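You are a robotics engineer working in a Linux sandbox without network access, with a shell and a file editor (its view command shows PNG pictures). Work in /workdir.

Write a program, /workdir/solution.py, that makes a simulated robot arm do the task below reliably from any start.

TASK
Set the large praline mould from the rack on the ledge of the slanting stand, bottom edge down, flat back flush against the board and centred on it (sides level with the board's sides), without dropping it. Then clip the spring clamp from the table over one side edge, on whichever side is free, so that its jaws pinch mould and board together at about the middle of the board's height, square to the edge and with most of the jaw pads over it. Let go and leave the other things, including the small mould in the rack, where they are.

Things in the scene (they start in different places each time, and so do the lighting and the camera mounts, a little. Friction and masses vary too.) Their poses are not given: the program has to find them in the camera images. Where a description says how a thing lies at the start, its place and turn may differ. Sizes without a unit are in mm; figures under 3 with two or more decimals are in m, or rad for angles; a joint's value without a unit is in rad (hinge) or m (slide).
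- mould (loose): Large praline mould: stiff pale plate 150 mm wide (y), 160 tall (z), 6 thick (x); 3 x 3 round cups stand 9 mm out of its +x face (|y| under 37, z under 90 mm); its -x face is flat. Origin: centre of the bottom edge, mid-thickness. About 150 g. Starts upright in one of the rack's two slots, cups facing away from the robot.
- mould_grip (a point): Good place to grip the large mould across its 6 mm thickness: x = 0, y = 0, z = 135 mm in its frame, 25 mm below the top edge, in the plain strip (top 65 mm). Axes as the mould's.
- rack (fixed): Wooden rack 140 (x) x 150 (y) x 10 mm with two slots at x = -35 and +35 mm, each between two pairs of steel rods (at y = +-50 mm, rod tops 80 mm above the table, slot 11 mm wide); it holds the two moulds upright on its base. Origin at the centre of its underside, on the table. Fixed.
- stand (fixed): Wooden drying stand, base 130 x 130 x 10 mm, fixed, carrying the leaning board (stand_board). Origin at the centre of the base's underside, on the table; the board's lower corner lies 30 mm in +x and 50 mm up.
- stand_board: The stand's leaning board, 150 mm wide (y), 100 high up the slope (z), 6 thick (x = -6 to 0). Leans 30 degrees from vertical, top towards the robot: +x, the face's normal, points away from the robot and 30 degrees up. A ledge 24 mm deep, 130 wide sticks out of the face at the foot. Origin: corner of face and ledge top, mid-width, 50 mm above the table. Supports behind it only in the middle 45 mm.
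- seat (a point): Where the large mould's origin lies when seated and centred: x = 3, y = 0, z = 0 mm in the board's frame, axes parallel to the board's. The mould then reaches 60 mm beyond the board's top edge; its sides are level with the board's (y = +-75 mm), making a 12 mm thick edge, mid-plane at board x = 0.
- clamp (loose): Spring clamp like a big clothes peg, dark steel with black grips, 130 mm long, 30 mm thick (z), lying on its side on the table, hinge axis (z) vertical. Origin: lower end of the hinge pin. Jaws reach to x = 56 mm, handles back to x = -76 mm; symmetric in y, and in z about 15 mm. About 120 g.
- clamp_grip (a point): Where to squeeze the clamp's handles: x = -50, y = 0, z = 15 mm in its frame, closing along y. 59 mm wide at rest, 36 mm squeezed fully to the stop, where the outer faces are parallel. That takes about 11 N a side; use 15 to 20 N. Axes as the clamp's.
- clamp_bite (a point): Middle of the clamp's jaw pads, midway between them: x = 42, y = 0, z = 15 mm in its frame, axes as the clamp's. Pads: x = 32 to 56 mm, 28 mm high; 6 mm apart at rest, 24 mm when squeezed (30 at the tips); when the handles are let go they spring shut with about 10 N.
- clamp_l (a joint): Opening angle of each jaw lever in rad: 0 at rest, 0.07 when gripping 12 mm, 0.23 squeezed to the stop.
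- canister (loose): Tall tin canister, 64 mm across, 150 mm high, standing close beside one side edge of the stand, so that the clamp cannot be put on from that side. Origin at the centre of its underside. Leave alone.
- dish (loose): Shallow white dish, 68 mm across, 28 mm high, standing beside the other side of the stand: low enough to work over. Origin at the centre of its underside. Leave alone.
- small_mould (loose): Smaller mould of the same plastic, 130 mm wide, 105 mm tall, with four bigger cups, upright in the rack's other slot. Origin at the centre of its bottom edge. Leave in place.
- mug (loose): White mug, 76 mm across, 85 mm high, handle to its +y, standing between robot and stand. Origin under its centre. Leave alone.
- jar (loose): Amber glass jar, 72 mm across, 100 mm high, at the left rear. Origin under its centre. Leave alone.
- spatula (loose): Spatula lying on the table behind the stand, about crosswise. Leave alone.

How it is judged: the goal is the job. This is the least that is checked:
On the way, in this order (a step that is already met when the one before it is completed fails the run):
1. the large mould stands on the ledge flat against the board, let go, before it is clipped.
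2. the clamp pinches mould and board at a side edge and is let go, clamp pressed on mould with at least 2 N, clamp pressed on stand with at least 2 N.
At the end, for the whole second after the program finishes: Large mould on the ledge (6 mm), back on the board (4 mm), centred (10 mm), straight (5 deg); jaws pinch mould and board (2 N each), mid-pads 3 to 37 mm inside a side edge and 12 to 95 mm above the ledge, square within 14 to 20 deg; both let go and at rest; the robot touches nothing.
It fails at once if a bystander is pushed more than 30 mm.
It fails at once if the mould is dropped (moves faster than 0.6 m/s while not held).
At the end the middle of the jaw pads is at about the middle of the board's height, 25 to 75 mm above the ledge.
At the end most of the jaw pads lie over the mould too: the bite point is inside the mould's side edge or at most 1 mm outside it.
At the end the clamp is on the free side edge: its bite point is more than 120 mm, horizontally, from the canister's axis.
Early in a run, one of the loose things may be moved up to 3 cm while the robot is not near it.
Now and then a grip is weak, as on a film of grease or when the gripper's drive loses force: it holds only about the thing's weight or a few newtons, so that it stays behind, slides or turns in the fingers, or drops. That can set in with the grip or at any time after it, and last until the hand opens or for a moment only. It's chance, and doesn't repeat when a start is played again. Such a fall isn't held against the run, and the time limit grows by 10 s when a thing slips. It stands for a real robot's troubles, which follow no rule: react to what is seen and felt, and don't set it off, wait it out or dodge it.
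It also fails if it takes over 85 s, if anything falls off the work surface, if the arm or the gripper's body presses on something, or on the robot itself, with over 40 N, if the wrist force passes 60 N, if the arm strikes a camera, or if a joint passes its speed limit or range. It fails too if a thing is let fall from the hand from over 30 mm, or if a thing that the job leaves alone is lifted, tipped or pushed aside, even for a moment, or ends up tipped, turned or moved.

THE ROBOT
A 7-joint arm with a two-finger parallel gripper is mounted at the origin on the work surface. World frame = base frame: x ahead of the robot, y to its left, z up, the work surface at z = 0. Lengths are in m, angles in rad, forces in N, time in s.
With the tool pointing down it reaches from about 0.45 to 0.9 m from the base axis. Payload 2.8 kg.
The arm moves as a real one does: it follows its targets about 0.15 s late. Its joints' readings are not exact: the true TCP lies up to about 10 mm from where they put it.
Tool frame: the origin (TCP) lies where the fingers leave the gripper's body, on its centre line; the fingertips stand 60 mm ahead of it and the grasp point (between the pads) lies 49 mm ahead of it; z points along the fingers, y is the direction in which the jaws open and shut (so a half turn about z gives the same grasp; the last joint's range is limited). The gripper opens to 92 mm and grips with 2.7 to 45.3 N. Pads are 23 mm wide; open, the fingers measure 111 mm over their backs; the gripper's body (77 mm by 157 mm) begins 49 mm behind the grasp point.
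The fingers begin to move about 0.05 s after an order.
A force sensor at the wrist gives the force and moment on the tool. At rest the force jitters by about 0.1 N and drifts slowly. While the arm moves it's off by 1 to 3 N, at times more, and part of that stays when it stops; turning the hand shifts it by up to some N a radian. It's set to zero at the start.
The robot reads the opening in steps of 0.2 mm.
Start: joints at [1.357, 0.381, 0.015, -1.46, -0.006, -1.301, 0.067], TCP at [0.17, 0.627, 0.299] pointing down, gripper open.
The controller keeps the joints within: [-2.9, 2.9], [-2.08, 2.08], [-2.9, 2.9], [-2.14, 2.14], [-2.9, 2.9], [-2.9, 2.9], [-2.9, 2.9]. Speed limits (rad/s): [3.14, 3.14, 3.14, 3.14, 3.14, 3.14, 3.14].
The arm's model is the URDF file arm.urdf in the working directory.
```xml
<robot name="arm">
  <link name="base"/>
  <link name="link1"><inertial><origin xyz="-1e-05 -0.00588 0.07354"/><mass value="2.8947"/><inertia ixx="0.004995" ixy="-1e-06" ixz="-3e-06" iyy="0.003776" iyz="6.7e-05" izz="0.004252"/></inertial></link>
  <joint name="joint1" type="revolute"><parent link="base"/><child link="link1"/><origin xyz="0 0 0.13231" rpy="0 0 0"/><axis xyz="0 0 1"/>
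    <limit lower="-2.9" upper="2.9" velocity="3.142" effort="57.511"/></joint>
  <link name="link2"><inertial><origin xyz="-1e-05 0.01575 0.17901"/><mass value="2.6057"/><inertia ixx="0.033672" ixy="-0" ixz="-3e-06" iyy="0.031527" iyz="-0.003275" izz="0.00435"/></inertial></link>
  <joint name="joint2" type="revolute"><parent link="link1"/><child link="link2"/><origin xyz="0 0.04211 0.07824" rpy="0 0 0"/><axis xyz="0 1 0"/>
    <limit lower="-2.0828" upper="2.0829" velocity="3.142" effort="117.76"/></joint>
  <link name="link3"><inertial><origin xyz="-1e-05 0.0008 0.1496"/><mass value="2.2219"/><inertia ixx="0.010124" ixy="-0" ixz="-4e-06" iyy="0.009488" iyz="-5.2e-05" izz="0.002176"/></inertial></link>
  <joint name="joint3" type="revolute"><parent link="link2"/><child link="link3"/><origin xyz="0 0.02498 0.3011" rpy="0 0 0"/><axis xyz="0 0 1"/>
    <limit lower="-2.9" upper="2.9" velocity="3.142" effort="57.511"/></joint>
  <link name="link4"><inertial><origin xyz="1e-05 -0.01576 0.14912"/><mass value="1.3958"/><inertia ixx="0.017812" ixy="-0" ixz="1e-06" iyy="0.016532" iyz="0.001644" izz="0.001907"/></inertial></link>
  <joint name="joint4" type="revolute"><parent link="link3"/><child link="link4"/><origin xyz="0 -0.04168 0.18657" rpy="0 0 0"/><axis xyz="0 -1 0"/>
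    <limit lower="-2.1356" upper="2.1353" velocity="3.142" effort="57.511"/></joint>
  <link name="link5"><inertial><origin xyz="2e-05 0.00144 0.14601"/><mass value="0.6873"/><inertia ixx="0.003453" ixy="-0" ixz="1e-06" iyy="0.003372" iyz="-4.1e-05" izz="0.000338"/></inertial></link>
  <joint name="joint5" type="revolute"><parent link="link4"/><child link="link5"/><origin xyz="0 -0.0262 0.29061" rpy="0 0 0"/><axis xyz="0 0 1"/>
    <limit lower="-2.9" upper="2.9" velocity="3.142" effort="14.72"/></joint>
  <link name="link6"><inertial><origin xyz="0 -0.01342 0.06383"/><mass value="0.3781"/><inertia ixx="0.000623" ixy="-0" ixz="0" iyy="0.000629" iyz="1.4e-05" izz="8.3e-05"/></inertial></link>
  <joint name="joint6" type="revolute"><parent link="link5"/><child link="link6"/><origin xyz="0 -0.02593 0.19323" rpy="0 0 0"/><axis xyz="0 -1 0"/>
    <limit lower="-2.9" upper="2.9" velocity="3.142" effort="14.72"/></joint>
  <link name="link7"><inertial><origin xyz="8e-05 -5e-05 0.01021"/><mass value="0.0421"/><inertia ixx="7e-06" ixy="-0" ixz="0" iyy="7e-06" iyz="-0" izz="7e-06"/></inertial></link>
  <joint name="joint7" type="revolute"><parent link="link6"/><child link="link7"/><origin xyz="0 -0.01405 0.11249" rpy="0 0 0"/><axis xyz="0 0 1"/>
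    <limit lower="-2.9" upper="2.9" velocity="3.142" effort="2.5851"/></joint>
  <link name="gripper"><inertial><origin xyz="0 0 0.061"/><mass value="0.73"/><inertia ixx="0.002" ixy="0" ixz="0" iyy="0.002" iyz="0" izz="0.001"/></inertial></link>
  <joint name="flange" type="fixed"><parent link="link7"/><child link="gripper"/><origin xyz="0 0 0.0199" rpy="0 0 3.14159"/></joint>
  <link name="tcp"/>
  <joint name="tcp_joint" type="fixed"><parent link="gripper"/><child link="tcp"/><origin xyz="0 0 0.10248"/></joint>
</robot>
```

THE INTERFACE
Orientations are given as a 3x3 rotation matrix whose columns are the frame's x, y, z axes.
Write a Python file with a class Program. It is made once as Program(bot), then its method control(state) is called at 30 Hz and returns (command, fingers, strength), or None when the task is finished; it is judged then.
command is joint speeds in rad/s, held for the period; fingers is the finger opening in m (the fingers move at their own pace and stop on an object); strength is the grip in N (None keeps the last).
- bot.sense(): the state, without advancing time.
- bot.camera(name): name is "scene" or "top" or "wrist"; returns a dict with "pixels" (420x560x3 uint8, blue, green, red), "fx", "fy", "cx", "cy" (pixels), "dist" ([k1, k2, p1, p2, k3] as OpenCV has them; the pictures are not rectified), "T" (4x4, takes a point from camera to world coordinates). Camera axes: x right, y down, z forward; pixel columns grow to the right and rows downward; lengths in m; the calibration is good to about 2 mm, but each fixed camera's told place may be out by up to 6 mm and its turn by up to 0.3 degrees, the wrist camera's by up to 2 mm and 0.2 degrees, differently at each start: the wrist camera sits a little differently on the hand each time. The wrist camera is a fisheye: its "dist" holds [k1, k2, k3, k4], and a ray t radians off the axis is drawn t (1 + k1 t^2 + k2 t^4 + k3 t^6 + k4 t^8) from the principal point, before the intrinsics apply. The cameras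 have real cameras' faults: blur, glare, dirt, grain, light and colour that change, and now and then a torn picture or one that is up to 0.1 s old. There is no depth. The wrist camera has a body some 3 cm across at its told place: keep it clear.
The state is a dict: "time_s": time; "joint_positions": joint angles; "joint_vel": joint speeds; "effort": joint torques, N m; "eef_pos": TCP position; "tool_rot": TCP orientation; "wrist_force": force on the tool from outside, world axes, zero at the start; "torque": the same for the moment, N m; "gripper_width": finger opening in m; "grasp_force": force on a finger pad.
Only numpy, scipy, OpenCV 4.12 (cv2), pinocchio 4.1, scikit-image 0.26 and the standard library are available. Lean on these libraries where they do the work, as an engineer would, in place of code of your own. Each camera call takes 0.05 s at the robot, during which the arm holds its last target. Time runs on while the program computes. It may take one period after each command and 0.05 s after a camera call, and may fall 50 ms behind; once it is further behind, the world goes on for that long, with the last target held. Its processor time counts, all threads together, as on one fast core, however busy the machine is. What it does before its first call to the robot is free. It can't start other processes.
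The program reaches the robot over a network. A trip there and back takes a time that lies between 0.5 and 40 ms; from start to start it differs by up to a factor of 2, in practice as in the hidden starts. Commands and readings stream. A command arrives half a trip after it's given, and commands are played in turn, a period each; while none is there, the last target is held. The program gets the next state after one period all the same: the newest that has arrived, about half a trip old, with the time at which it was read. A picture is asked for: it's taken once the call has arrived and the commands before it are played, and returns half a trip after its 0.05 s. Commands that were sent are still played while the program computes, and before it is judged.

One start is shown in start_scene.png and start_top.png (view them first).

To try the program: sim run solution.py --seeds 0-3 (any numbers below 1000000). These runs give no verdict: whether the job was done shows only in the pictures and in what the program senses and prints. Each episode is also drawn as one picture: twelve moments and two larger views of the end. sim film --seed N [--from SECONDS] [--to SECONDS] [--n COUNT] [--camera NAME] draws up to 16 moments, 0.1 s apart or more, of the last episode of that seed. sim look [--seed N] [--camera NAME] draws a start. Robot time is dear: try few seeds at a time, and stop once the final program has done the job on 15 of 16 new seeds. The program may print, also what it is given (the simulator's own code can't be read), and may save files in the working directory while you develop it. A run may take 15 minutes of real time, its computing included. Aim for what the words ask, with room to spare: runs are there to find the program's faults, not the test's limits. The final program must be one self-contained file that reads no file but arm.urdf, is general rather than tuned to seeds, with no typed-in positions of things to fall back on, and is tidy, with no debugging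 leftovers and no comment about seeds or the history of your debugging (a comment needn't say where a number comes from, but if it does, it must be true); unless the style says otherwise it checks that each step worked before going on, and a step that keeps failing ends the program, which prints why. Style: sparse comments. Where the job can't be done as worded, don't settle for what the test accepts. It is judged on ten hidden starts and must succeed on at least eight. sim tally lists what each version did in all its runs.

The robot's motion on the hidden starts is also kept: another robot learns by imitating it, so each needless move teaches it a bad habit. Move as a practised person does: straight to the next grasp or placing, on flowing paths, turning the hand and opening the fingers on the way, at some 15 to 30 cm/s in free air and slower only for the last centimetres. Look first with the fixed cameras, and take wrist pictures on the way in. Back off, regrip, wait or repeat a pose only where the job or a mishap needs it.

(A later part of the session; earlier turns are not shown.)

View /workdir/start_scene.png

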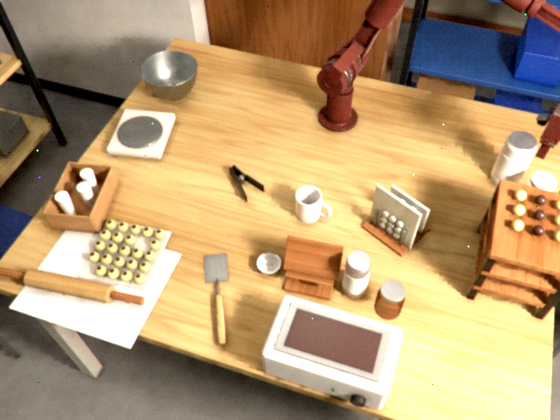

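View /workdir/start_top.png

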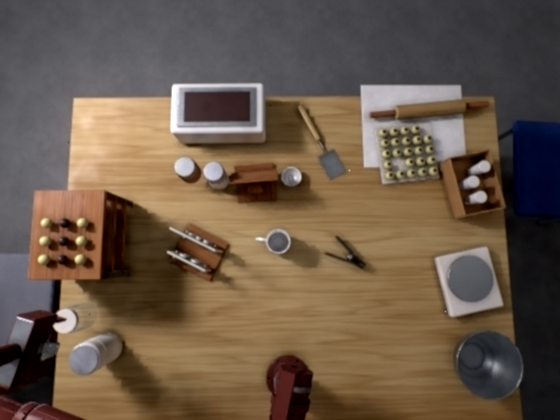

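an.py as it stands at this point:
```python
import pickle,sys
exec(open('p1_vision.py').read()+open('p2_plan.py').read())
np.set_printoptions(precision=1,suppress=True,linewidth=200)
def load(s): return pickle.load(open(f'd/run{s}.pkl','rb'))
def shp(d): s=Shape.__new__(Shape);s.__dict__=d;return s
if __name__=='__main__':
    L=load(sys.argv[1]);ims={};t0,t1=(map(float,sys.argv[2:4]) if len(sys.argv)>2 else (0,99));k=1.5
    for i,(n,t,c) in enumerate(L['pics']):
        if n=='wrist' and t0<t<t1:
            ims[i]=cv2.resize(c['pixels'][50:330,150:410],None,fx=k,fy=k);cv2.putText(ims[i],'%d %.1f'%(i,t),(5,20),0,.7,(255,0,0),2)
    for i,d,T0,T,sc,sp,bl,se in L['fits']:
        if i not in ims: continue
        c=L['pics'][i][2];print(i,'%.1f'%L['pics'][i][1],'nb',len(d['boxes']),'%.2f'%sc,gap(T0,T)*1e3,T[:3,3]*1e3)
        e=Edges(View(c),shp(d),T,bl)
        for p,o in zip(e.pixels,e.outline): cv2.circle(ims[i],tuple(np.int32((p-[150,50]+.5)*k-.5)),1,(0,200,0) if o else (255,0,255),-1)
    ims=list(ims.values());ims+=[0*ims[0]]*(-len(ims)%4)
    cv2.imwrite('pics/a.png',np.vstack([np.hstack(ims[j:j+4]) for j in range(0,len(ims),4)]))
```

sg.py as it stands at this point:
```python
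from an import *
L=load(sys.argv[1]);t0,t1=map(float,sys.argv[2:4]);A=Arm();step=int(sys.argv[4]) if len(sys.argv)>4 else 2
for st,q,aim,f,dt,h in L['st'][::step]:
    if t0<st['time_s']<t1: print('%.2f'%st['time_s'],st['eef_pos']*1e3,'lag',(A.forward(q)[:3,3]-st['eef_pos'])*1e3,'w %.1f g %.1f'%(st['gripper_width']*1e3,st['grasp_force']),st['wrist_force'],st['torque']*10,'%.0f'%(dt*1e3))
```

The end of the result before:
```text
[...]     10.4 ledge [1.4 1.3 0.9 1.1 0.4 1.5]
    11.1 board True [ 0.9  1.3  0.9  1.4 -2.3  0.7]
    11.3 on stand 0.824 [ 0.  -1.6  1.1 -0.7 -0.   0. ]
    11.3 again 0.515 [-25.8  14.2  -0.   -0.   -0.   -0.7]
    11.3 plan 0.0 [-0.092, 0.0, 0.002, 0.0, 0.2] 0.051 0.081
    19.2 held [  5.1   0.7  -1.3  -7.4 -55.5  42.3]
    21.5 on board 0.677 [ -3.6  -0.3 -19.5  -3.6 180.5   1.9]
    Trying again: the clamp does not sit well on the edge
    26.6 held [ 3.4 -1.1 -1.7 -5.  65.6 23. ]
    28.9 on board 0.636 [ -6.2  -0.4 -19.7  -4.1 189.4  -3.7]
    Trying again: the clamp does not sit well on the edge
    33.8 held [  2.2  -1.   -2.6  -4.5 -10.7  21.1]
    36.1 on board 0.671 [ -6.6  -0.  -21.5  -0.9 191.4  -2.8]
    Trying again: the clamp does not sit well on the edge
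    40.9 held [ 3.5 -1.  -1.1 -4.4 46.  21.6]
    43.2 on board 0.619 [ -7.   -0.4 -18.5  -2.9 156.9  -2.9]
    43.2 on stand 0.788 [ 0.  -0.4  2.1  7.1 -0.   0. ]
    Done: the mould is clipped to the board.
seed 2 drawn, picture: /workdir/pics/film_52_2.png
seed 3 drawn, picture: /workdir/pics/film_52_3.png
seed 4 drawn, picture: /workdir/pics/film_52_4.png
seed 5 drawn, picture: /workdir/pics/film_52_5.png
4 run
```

```bash
cd /workdir; python3 an.py 5 15 22; python3 sg.py 5 19.2 21.4 3; python3 -c "
from an import *
np.set_printoptions(precision=2)
L=load(3);A=Arm()
for st,q,aim,f,dt,h in L['st'][::8]:
  if st['time_s']>4: print('%.1f'%st['time_s'],q,aim,'%.3f'%wrist_room(tool_pose(aim)),(A.forward(q)[:3,3]-aim[:3])*1e3)
"; sim film --seed 5 --from 19.5 --to 21.5 --n 4
```

View /workdir/pics/a.png

View /workdir/pics/film_52_5.png

```text
20 15.7 nb 7 0.43 [   2.3   -0.1    1.7   -2.  -155.6    9. ] [513.1 219.   31. ]
21 18.6 nb 7 0.39 [  3.8   0.5  -1.9  -0.7 -13.5  12. ] [ 523.5 -282.8  226. ]
21 18.6 nb 4 0.57 [ 0.5 -2.  -5.  -1.  -0.1 15.4] [611.  -96.4   0.2]
22 18.9 nb 7 0.46 [ 1.1  0.7 -4.  -1.1 -7.6 11.2] [ 534.3 -284.9  172.9]
22 18.9 nb 4 0.49 [ 0.6 -2.1  1.8 -1.2 -0.7 -5.7] [611.2 -98.6   2.1]
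23 19.2 nb 7 0.58 [  1.2   0.1   0.5  -0.5 107.8  22.6] [ 545.3 -281.3  147.9]
23 19.2 nb 4 0.49 [ 0.2 -0.1  0.5 -0.7 -1.1 -0.6] [611.4 -98.7   2.5]
24 21.4 nb 7 0.68 [ -3.6  -0.3 -19.5  -3.6 180.5   1.9] [ 613.6 -160.8   80.1]
25 21.8 nb 7 0.68 [-0.  -0.  -0.  -1.3 -0.1 -0.2] [ 613.6 -160.8   80.1]
19.22 [ 515.7 -283.9  197.7] lag [ 10.4  -2.1 -15.7] w 36.0 g 19.6 [-0.1 -0.1 -1.1] [ 0.1  4.4 -0.1] 0
19.38 [ 523.2 -284.5  184.3] lag [  8.1  -1.4 -10.3] w 36.0 g 19.6 [-0.1 -0.1 -1.4] [-0.1  4.2  0.1] 0
19.48 [ 527.3 -285.5  179.4] lag [  8.6   1.4 -11.9] w 36.0 g 19.6 [-0.1 -0.1 -1. ] [-0.5  4.  -0.1] 0
19.58 [ 531.8 -285.2  173. ] lag [  8.    4.8 -10.6] w 36.0 g 19.6 [-0.3 -0.3 -1.4] [-0.4  4.1 -0.1] 0
19.68 [ 536.7 -282.5  167.1] lag [ 6.7  6.5 -9.2] w 36.0 g 19.6 [-0.2  0.4 -1.7] [-0.5  4.2 -0.2] 0
19.78 [ 541.1 -278.   161.8] lag [ 5.4  6.1 -7.6] w 36.0 g 19.6 [ 0.5  0.4 -1.6] [-0.5  4.2  0.1] 0
19.88 [ 544.2 -274.8  157.4] lag [ 4.7  6.8 -6. ] w 36.0 g 19.6 [-0.1 -0.  -1.7] [-0.8  4.6 -0.1] 0
19.98 [ 546.3 -272.6  153.7] lag [ 4.8  8.4 -4.8] w 36.0 g 19.6 [-0.6 -1.3 -1.3] [-1.7  4.7 -0.4] 0
20.08 [ 549.2 -268.   150.9] lag [ 4.1  7.5 -4.4] w 36.0 g 19.6 [-0.8 -0.6 -1.1] [-1.   4.5 -0.1] 0
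20.18 [ 551.4 -263.8  148.5] lag [ 4.   7.  -4.4] w 36.0 g 19.6 [-0.4 -0.4 -1.2] [-1.1  4.4 -0. ] 0
20.28 [ 553.9 -259.9  146.3] lag [ 3.2  5.9 -4. ] w 36.0 g 19.6 [-0.6 -0.6 -1.7] [-1.4  4.5 -0. ] 0
20.38 [ 556.2 -256.2  144.4] lag [ 1.4  3.2 -2.6] w 36.0 g 19.6 [-0.1 -0.5 -1.3] [-1.3  4.4 -0.1] 0
20.48 [ 558.2 -252.6  142.9] lag [-0.5 -0.4 -1.2] w 36.0 g 19.6 [ 0.   0.2 -1.1] [-1.   4.2 -0. ] 0
20.58 [ 559.  -250.8  142.2] lag [-1.3 -2.2 -0.5] w 46.6 g 6.0 [-0.1 -0.  -0.9] [-0.6  4.   0.5] 0
20.68 [ 558.9 -251.5  142.3] lag [-1.2 -1.4 -0.6] w 70.1 g 0.0 [-0.2 -0.7  0.2] [-0.6  2.9 -0.1] 0
20.78 [ 558.5 -252.2  142.3] lag [-2.  -0.9  1.4] w 78.9 g 0.0 [-0.3 -0.6 -0.1] [-0.5  3.1  0. ] 0
20.88 [ 557.8 -252.9  142.6] lag [-5.8 -0.5  8.5] w 79.9 g 0.0 [-0.2 -1.1  0.3] [-0.8  3.1 -0.1] 0
20.98 [ 555.9 -253.3  144.8] lag [-11.1  -0.7  18.3] w 79.9 g 0.0 [ 0.2 -0.6 -0.1] [-0.6  3.6 -0.1] 0
21.08 [ 551.6 -254.   153.6] lag [-14.5  -0.6  22.2] w 80.1 g 0.0 [ 0.3 -0.7  0. ] [-0.7  2.9 -0. ] 0
21.18 [ 544.7 -254.5  165.4] lag [-14.1  -0.7  21.4] w 80.1 g 0.0 [ 0.2 -0.7  0.9] [-0.7  3.3 -0.1] 0
21.28 [ 537.3 -255.   177.7] lag [-10.   -0.5  14.5] w 80.1 g 0.0 [ 0.2 -0.3  0.5] [-0.6  3.   0. ] 0
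21.38 [ 531.6 -255.4  187.2] lag [-4.8 -0.1  5.8] w 80.1 g 0.0 [0.5 0.  0.9] [-0.4  3.1 -0. ] 0
4.2 [ 1.61 -0.68 -1.12 -1.9  -0.6  -1.58 -0.73] [ 0.41 -0.16  0.32 -0.   -0.    1.32] 0.132 [-13.55  43.89  -1.26]
4.5 [ 1.61 -0.71 -1.22 -1.81 -0.66 -1.61 -0.86] [ 0.44 -0.23  0.32 -0.   -0.    1.32] 0.173 [-13.55  43.89  -1.26]
4.8 [ 1.64 -0.8  -1.27 -1.73 -0.76 -1.67 -0.92] [ 0.44 -0.25  0.3   0.    0.    1.32] 0.172 [-1.25  4.05 16.9 ]
5.1 [ 1.66 -0.88 -1.26 -1.77 -0.83 -1.68 -0.88] [ 0.44 -0.25  0.27  0.    0.01  1.33] 0.157 [-1.35 -3.56 19.24]
5.5 [ 1.68 -0.96 -1.25 -1.81 -0.89 -1.69 -0.84] [ 0.44 -0.24  0.24  0.    0.01  1.34] 0.141 [ 0.1  -0.93 20.61]
5.8 [ 1.7  -1.03 -1.25 -1.85 -0.95 -1.7  -0.81] [ 0.44 -0.24  0.21  0.    0.01  1.34] 0.128 [ 0.08 -0.15 17.26]
6.0 [ 1.71 -1.1  -1.25 -1.88 -1.01 -1.72 -0.78] [ 0.44 -0.24  0.2   0.    0.01  1.34] 0.124 [ 0.08 -0.02  5.28]
6.3 [ 1.72 -1.13 -1.23 -1.88 -1.03 -1.74 -0.77] [ 0.44 -0.24  0.2   0.    0.01  1.34] 0.124 [-0. -0.  0.]
6.6 [ 1.72 -1.13 -1.23 -1.88 -1.03 -1.74 -0.77] [ 0.44 -0.24  0.2   0.    0.01  1.34] 0.124 [ 0. -0. -0.]
6.8 [ 1.72 -1.15 -1.21 -1.88 -1.04 -1.77 -0.76] [ 0.44 -0.24  0.23  0.    0.01  1.34] 0.137 [ -0.   -0.  -21.7]
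7.1 [ 1.72 -1.1  -1.17 -1.83 -0.99 -1.81 -0.77] [ 0.44 -0.24  0.29  0.    0.01  1.34] 0.165 [ -0.     0.   -36.67]
7.4 [ 1.71 -1.   -1.14 -1.75 -0.9  -1.83 -0.81] [ 0.44 -0.21  0.33  0.01 -0.04  1.37] 0.167 [ -0.17 -26.89 -18.38]
7.6 [ 1.68 -0.91 -1.1  -1.81 -0.84 -1.7  -0.8 ] [ 0.44 -0.14  0.33  0.01 -0.17  1.43] 0.124 [ -0.3  -46.44  -3.87]
7.9 [ 1.65 -0.79 -1.05 -1.91 -0.79 -1.49 -0.77] [ 0.44 -0.07  0.34  0.02 -0.29  1.5 ] 0.089 [ -0.29 -45.2   -3.77]
8.2 [ 1.62 -0.67 -0.98 -2.   -0.77 -1.31 -0.73] [ 0.44  0.01  0.34  0.02 -0.42  1.56] 0.061 [ -0.3  -46.29  -3.86]
8.4 [ 1.64 -0.58 -0.91 -2.06 -0.82 -1.16 -0.63] [ 0.45  0.06  0.34  0.02 -0.52  1.62] 0.044 [ -2.33 -29.53   1.9 ]
8.8 [ 1.71 -0.55 -0.93 -2.09 -0.89 -1.11 -0.55] [ 0.46  0.07  0.32  0.03 -0.52  1.62] 0.035 [-6.71 -5.33 16.83]
9.1 [ 1.79 -0.53 -1.03 -2.11 -0.92 -1.05 -0.51] [ 0.47  0.07  0.29  0.02 -0.52  1.61] 0.027 [-9.29 -1.03 18.49]
9.4 [ 1.85 -0.44 -1.17 -2.12 -0.9  -0.91 -0.51] [ 0.48  0.07  0.26  0.03 -0.53  1.62] 0.020 [-7.88 -0.44 17.23]
9.7 [ 1.96 -0.18 -1.42 -2.12 -0.67 -0.66 -0.67] [ 0.49  0.07  0.24  0.03 -0.53  1.62] 0.016 [-6.33 -0.37 15.14]
10.0 [ 2.15 -0.11 -1.61 -2.12 -0.61 -0.6  -0.69] [ 0.5   0.07  0.22  0.03 -0.53  1.62] 0.013 [-5.23  4.52 23.48]
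10.3 [ 2.21 -0.17 -1.61 -2.12 -0.7  -0.69 -0.64] [ 0.5   0.07  0.22  0.03 -0.53  1.62] 0.013 [-12.45  15.42  18.69]
10.5 [ 2.16 -0.05 -1.68 -2.12 -0.57 -0.63 -0.75] [ 0.5   0.07  0.22  0.03 -0.53  1.62] 0.012 [-12.25 -24.73  38.04]
10.8 [ 2.13 -0.11 -1.62 -2.12 -0.48 -0.58 -0.82] [ 0.51  0.07  0.21  0.03 -0.53  1.62] 0.012 [-19.54   2.    27.83]
11.1 [ 1.97 -0.03 -1.64 -2.12 -0.36 -0.56 -0.85] [ 0.51  0.07  0.21  0.03 -0.53  1.62] 0.012 [-21.09 -69.03  40.65]
11.3 [ 2.11 -0.22 -1.6  -2.12 -0.84 -0.84 -0.65] [ 0.51  0.07  0.2   0.03 -0.53  1.62] 0.012 [-14.75 -72.24  29.69]
11.6 [ 2.01 -0.18 -1.53 -2.11 -0.75 -0.78 -0.65] [ 0.49  0.01  0.24 -0.13 -0.47  1.57] 0.021 [1.78 0.1  1.03]
11.9 [ 2.04 -0.14 -1.58 -2.12 -0.69 -0.75 -0.68] [ 0.49  0.01  0.24 -0.13 -0.47  1.57] 0.020 [0.66 0.04 0.51]
12.1 [ 2.04 -0.14 -1.58 -2.12 -0.69 -0.75 -0.68] [ 0.49  0.01  0.24 -0.13 -0.47  1.57] 0.020 [0.56 0.04 0.57]
picture: /workdir/pics/part_2_5.png
```

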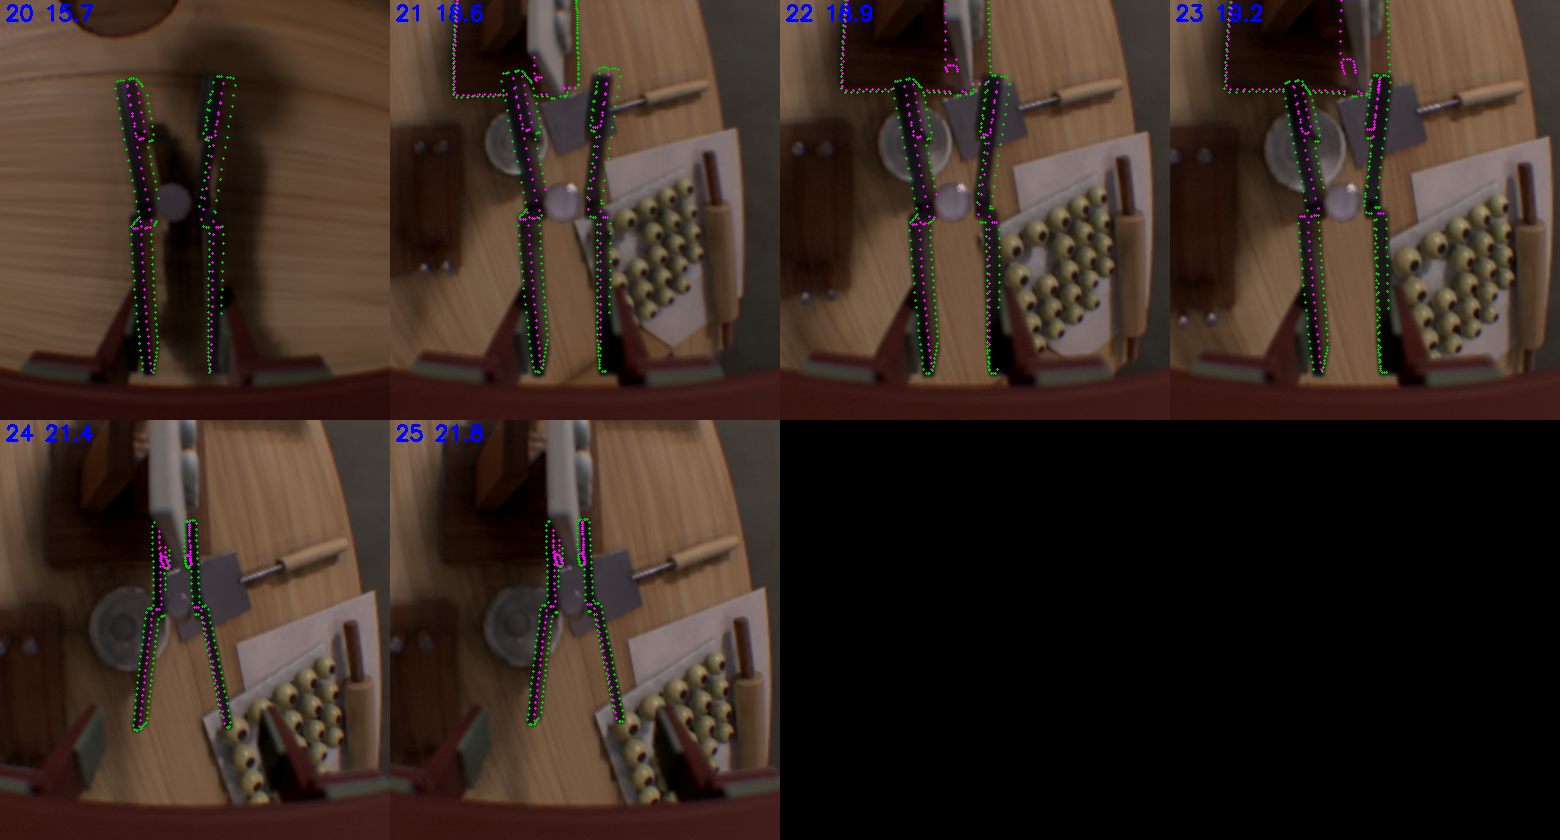

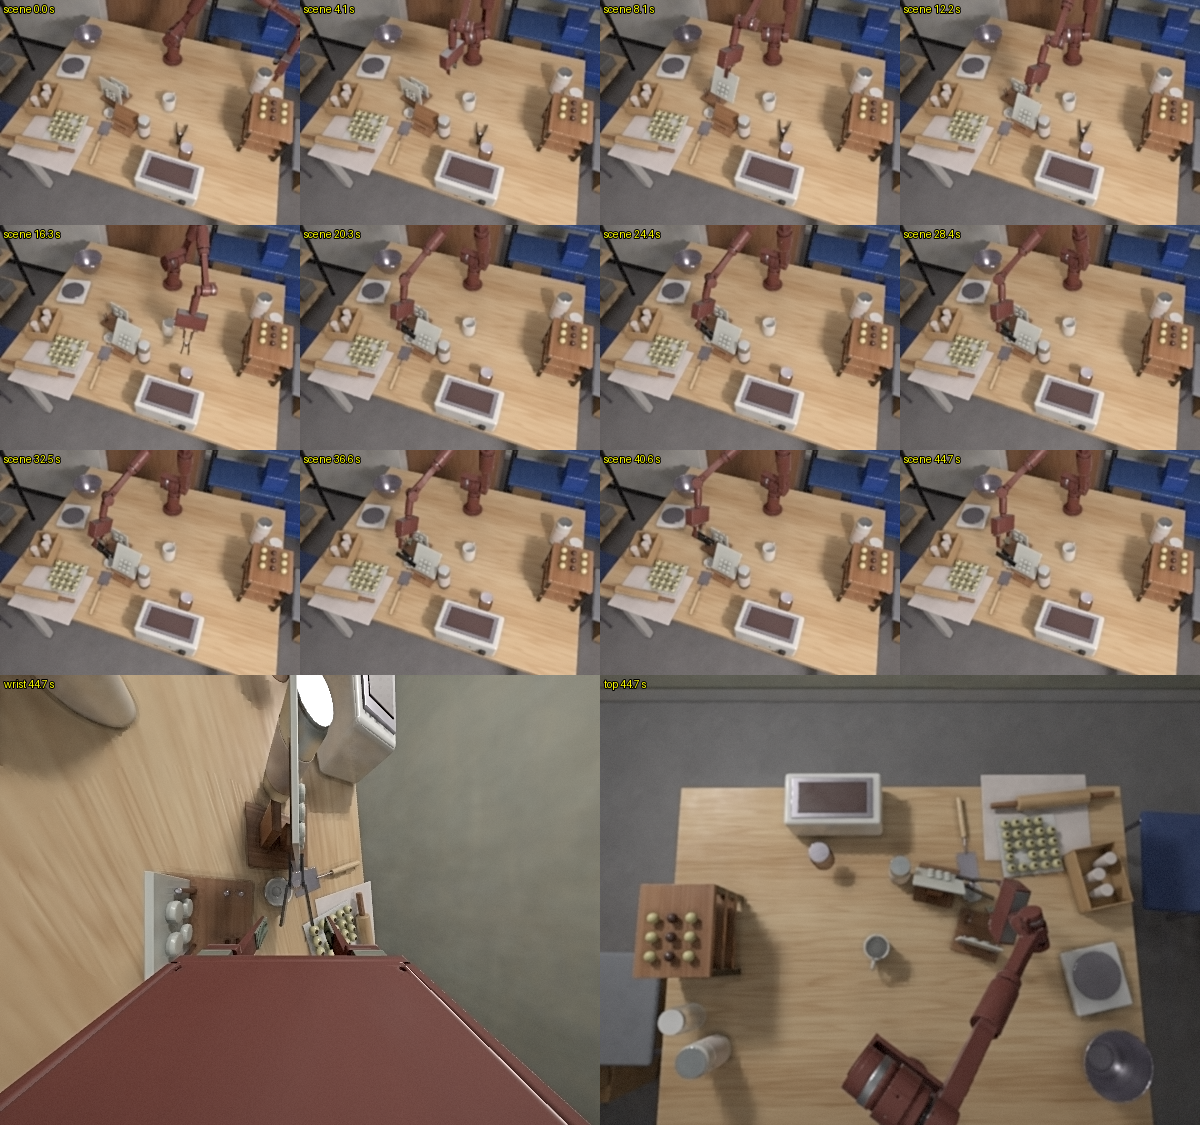

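```bash
cd /workdir; python3 -c "
from an import *
ims=[]
for s,k in((5,-1),(4,-1),(4,3),(4,2)):
    L=load(s);c=[c for n,t,c in L['pics'] if n=='scene'];c=c[k];v=View(c);S=L['stand'];u=v.project(S[:3,3]+[0,0,.08]).astype(int)-[75,60]
    im=cv2.resize(c['pixels'][u[1]:u[1]+120,u[0]:u[0]+150],None,fx=5,fy=5,interpolation=cv2.INTER_CUBIC);im=cv2.convertScaleAbs(im,alpha=1.4)
    T,sc=fit(v,STAND,S,ON_TABLE,[],lattice(.015,.015,yaw=.04));print(sc,gap(S,T)*1e3,S[:3,3]*1e3,heading(S))
    for sh,TT in((STAND,T),)+(((SET_CLAMP,T@BOARD@frame(0,-.057,.051,yaw=np.pi/2)),) if s==5 else ()):
        for p in Edges(v,sh,TT,[]).pixels: cv2.circle(im,tuple(np.int32((p-u+.5)*5-.5)),1,(0,255,0),-1)
    ims.append(im)
cv2.imwrite('pics/b.png',np.vstack([np.hstack(ims[:2]),np.hstack(ims[2:])]))
"; python3 an.py 4 0 10
```

View /workdir/pics/b.png

View /workdir/pics/a.png

View /workdir/pics/film_52_4.png

```text
0.39647549710637475 [   9.4   -1.7   -0.     0.     0.  -172.4] [611.6 -97.5   3.7] -0.1983883014360243
0.389088442919157 [  7.7 -15.   -0.   -0.    0.  166.3] [632.1  12.2   5.6] -0.16986656507319312
0.40427718167862114 [ 15.6  -5.3   0.    0.   -0.  -24.8] [632.1  12.2   5.6] -0.16986656507319312
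0.5891505781853389 [  1.  -10.3  -0.    0.    0.   -9.2] [632.1  12.2   5.6] -0.16986656507319312
7 4.8 nb 2 0.76 [ 8.8  5.9  1.   0.6 -6.4 44.2] [ 492.  -211.6  146. ]
8 5.0 nb 2 0.85 [-0.3  1.4  3.4 -1.  -3.4  9.1] [ 492.  -210.2  149.4]
9 5.3 nb 2 0.83 [ 0.   0.2  0.8 -1.1  2.5 -0.5] [ 492.1 -210.   150.2]
10 8.2 nb 4 0.51 [ 4.   6.3  5.8 -0.1  0.2 27.4] [630.8   3.3   5.8]
11 8.4 nb 4 0.50 [ -1.5   3.5   4.   -0.4  -0.2 -18.5] [629.8   6.9   9.8]
12 8.7 nb 4 0.51 [  1.8   5.5  -6.2  -0.1  -0.1 -13.9] [632.4  12.1   3.6]
13 9.0 nb 4 0.47 [ -0.    5.6  -0.3  -1.    0.2 -12. ] [632.1  12.2   5.6]
```

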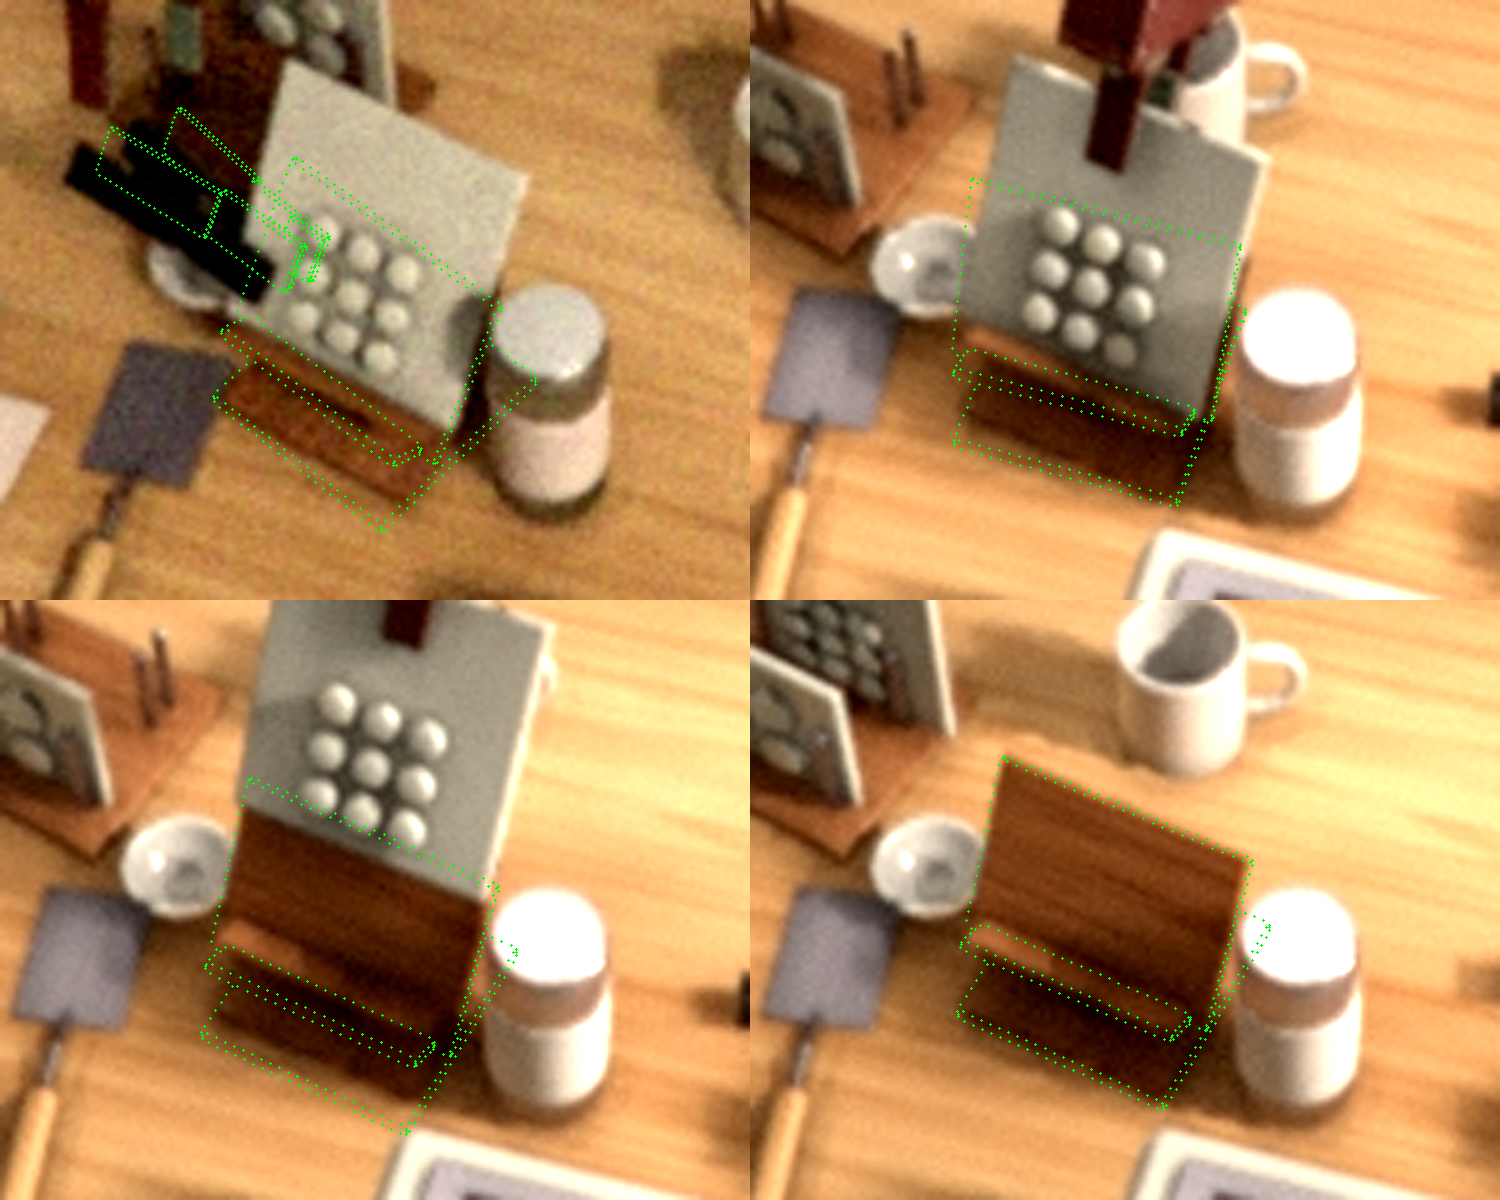

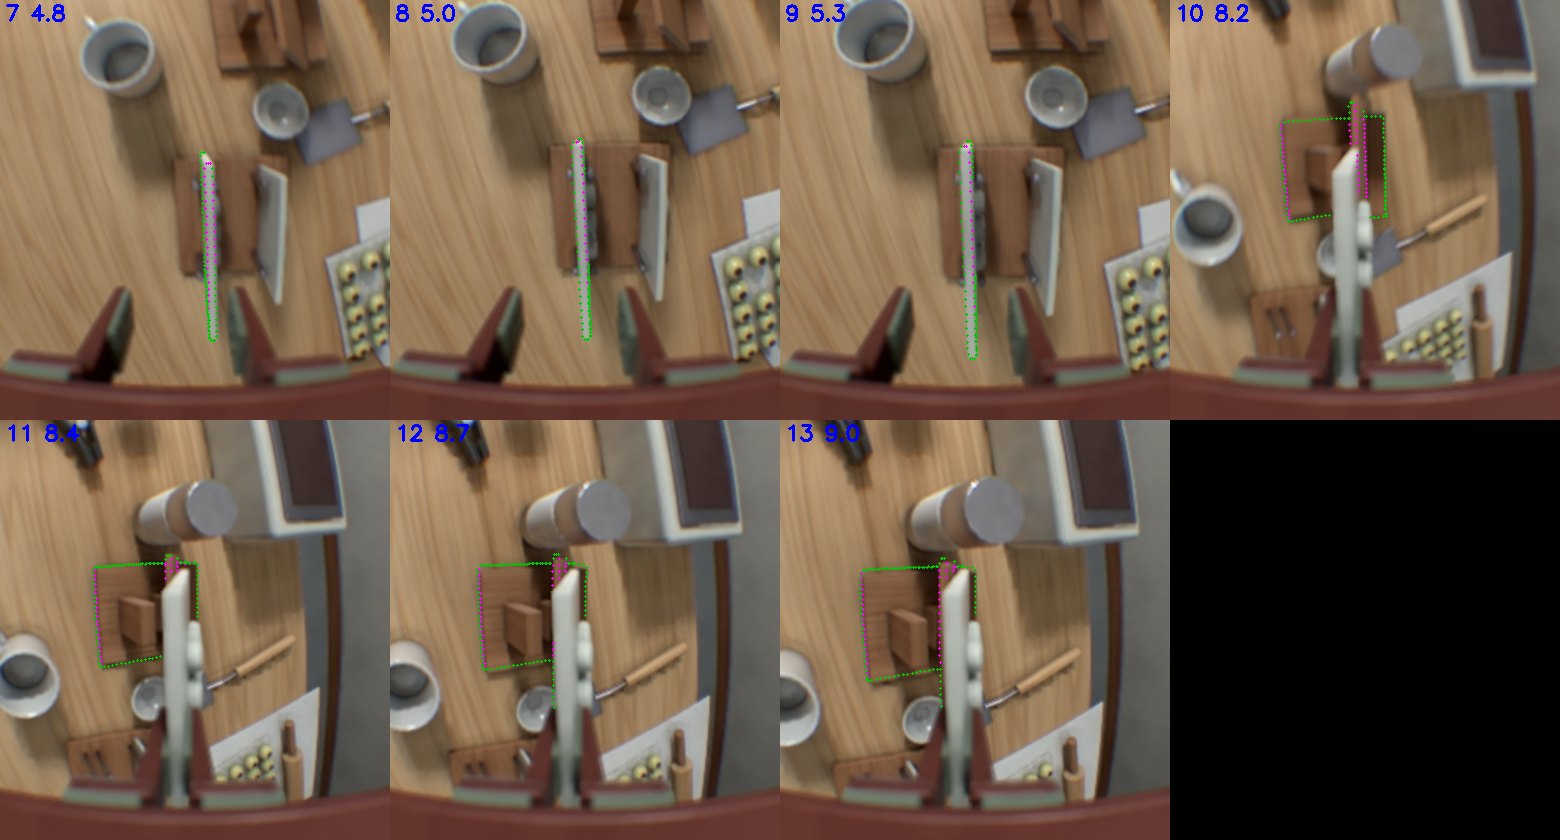

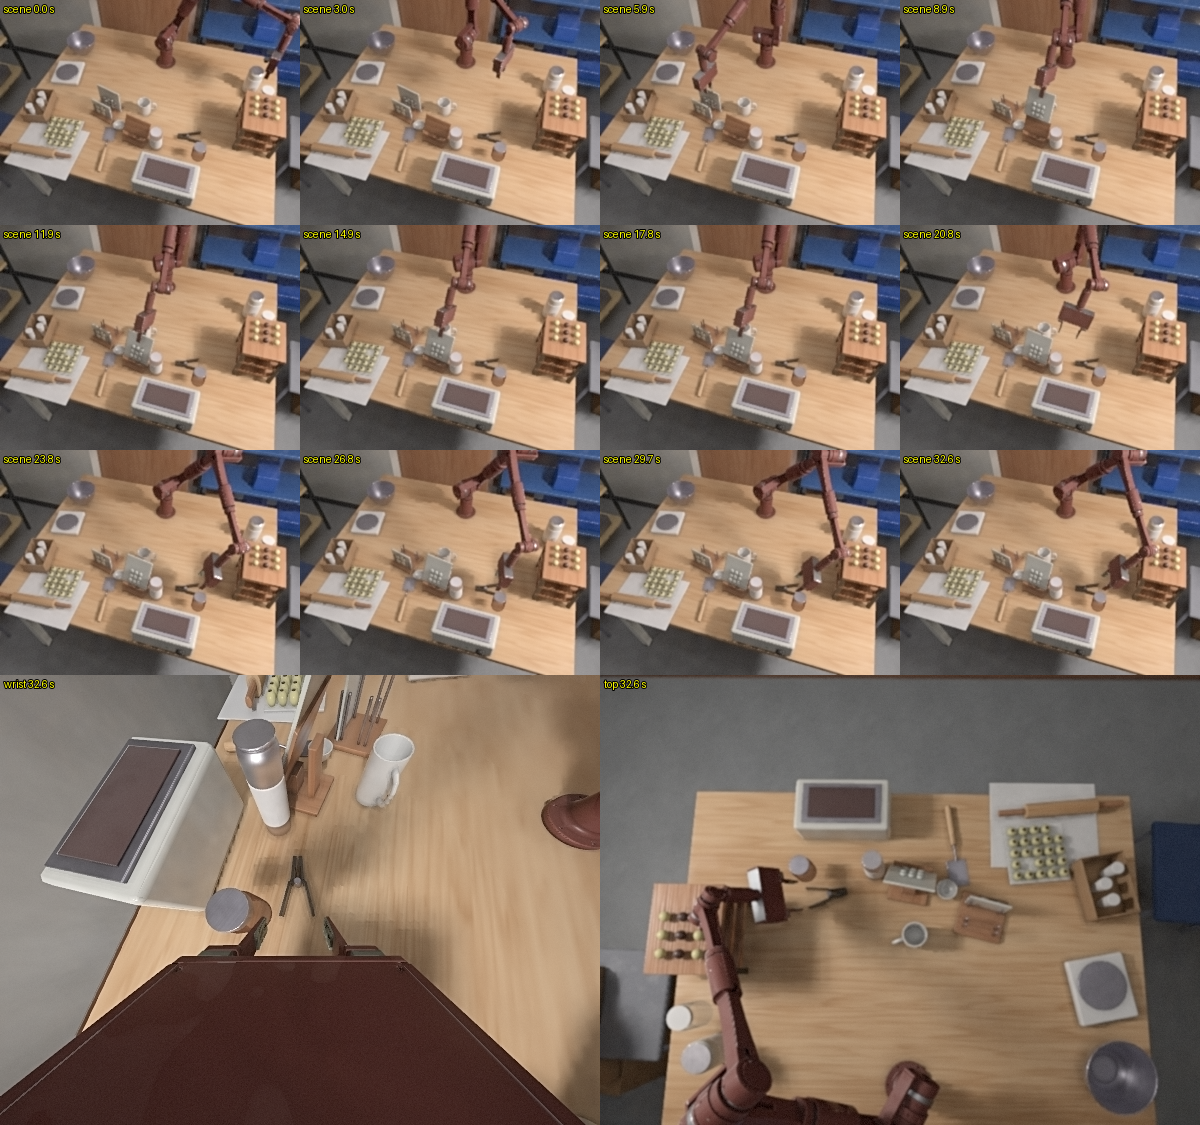

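```bash
cd /workdir; python3 sg.py 4 15.6 16.6 3;echo; python3 sg.py 4 22.3 23.6 3; python3 -c "
from an import *
L=load(4);sc=[c for n,t,c in L['pics'] if n=='scene'];S=L['stand'];ims=[]
v=View(sc[1]);A,s=fit(v,STAND,S,ON_TABLE,[],lattice(.015,.015,yaw=.04));print(s,gap(S,A)*1e3)
for k in (4,-3):
    c=sc[k];v=View(c);u=v.project(S[:3,3]+[0,0,.08]).astype(int)-[55,60]
    im=cv2.resize(c['pixels'][u[1]:u[1]+110,u[0]:u[0]+110],None,fx=7,fy=7,interpolation=cv2.INTER_CUBIC)
    T,s=fit(v,MOULD,A@SEAT,(0,.01,.005,.05,0,0),[],lattice(y=.045,z=.006));print(s,gap(A@SEAT,T)*1e3)
    for sh,TT,col in((STAND,A,(0,255,0)),(MOULD,T,(255,0,0))):
        for p in Edges(v,sh,TT,[]).pixels: cv2.circle(im,tuple(np.int32((p-u+.5)*7-.5)),1,col,-1)
    ims.append(im)
cv2.imwrite('pics/b.png',np.hstack(ims))
"
```

View /workdir/pics/b.png

```text
15.68 [568.2  23.4 234.2] lag [ 2.9 -1.4 -7.6] w 5.9 g 35.0 [ 0.1 -0.1 -1.1] [0.8 4.4 0.1] 0
15.78 [569.8  23.3 230.1] lag [ 2.2 -1.4 -6.2] w 5.9 g 35.0 [-0.  -0.1 -1.2] [ 0.8  4.4 -0. ] 0
15.88 [571.2  22.8 226.9] lag [ 1.6 -1.1 -5. ] w 5.9 g 35.0 [ 0.3 -0.5 -1. ] [ 0.7  4.3 -0.1] 1
15.98 [572.5  22.9 226. ] lag [-0.5  0.2 -0.2] w 5.9 g 35.1 [-12.4   2.   15. ] [-0.2 12.2 -1.5] 0
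16.08 [572.9  22.9 226.2] lag [-0. -0. -0.] w 5.9 g 35.1 [-11.    0.7  12.4] [-1.6 13.7 -2.3] 0
16.18 [572.7  22.9 226.2] lag [ 0.1 -0.  -0. ] w 5.9 g 35.1 [-9.2  0.9  9. ] [-1.1 13.2 -2. ] 0
16.28 [572.7  22.9 226.2] lag [-0.1  0.   0.3] w 5.9 g 35.1 [-8.2  0.8  7.5] [-0.8 12.9 -1.7] 0
16.38 [572.7  22.9 226.2] lag [-0.7  0.1  2.3] w 5.9 g 35.1 [-7.4  0.9  6.3] [-0.1 12.3 -1.4] 0
16.48 [572.4  23.  226.1] lag [-1.8  0.3  6.5] w 5.9 g 35.0 [-2.5  0.2  0.3] [-0.5  8.4 -1.4] 0
16.58 [571.9  22.6 228. ] lag [-2.9  0.9  9.5] w 5.9 g 35.0 [ 0.7 -0.5 -2.3] [0.9 4.5 0.3] 0

22.38 [572.8 339.9 134.8] lag [ -2.   -1.9 -21.5] w 86.0 g 0.0 [ 2.4  1.7 -0.1] [ 2.3 -0.1 -0.1] 0
22.48 [571.9 338.7 123.7] lag [ -1.6  -0.  -22.8] w 86.0 g 0.0 [ 0.8  2.1 -0.1] [ 2.   0.2 -0. ] 0
22.57 [571.5 337.7 111.7] lag [ -1.4   1.9 -22.7] w 86.0 g 0.0 [ 1.8  1.  -0.4] [ 2.  -0.  -0.1] 0
22.68 [571.8 337.6 102.8] lag [ -1.8   2.1 -23.2] w 86.0 g 9.4 [-4.7 -1.7 19.8] [-2.8 -6.3 -1. ] 1
22.77 [575.1 340.2 102.3] lag [-2.9 -1.7 -0.1] w 85.8 g 18.6 [-13.2   1.   37.9] [ -2.8 -11.1  -2.3] 0
22.88 [572.9 340.  102.5] lag [-0.6 -1.6 -0.3] w 86.0 g 8.9 [-4.9 -2.1 17.8] [-3.1 -5.9 -2.7] 0
22.98 [572.4 338.7 102.7] lag [-0.3  0.1  0.5] w 82.8 g 4.5 [ 0.3 -0.7  9. ] [-0.8 -5.5 -1.4] 0
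23.07 [574.1 338.3 102.6] lag [-2.5  2.6  6.5] w 80.4 g 3.8 [1.9 1.5 8. ] [ 1.7 -6.3  0.3] 0
23.18 [572.8 338.5 103.2] lag [-2.4  6.8 17.8] w 80.1 g 1.4 [2.3 1.9 2.5] [ 2.4 -3.1  0.3] 0
23.27 [570.2 339.2 107.5] lag [-1.1 11.1 27.6] w 80.1 g 0.0 [ 1.5  1.4 -0.6] [ 2.1  0.2 -0.2] 0
23.38 [569.4 344.7 119.8] lag [-1.5 10.3 28.3] w 80.1 g 0.0 [ 1.5  1.1 -0.7] [ 2.1 -0.  -0. ] 0
23.48 [568.3 351.1 134.5] lag [-1.2  6.9 21.8] w 80.1 g 0.0 [ 1.4  1.  -0. ] [ 2.2 -0.  -0. ] 0
23.57 [566.8 356.9 147.1] lag [ 0.1  1.8 11.2] w 80.1 g 0.0 [ 1.6  1.2 -0.5] [ 2.2  0.  -0.1] 1
0.5895895263687624 [  0.9 -10.1  -0.    0.    0.   -9.4]
0.6266410179133384 [ -0.    4.3   5.7 -11.5  -0.   -0. ]
0.6320538192537647 [-0.   8.3 18.3 10.8  0.  -0. ]
```

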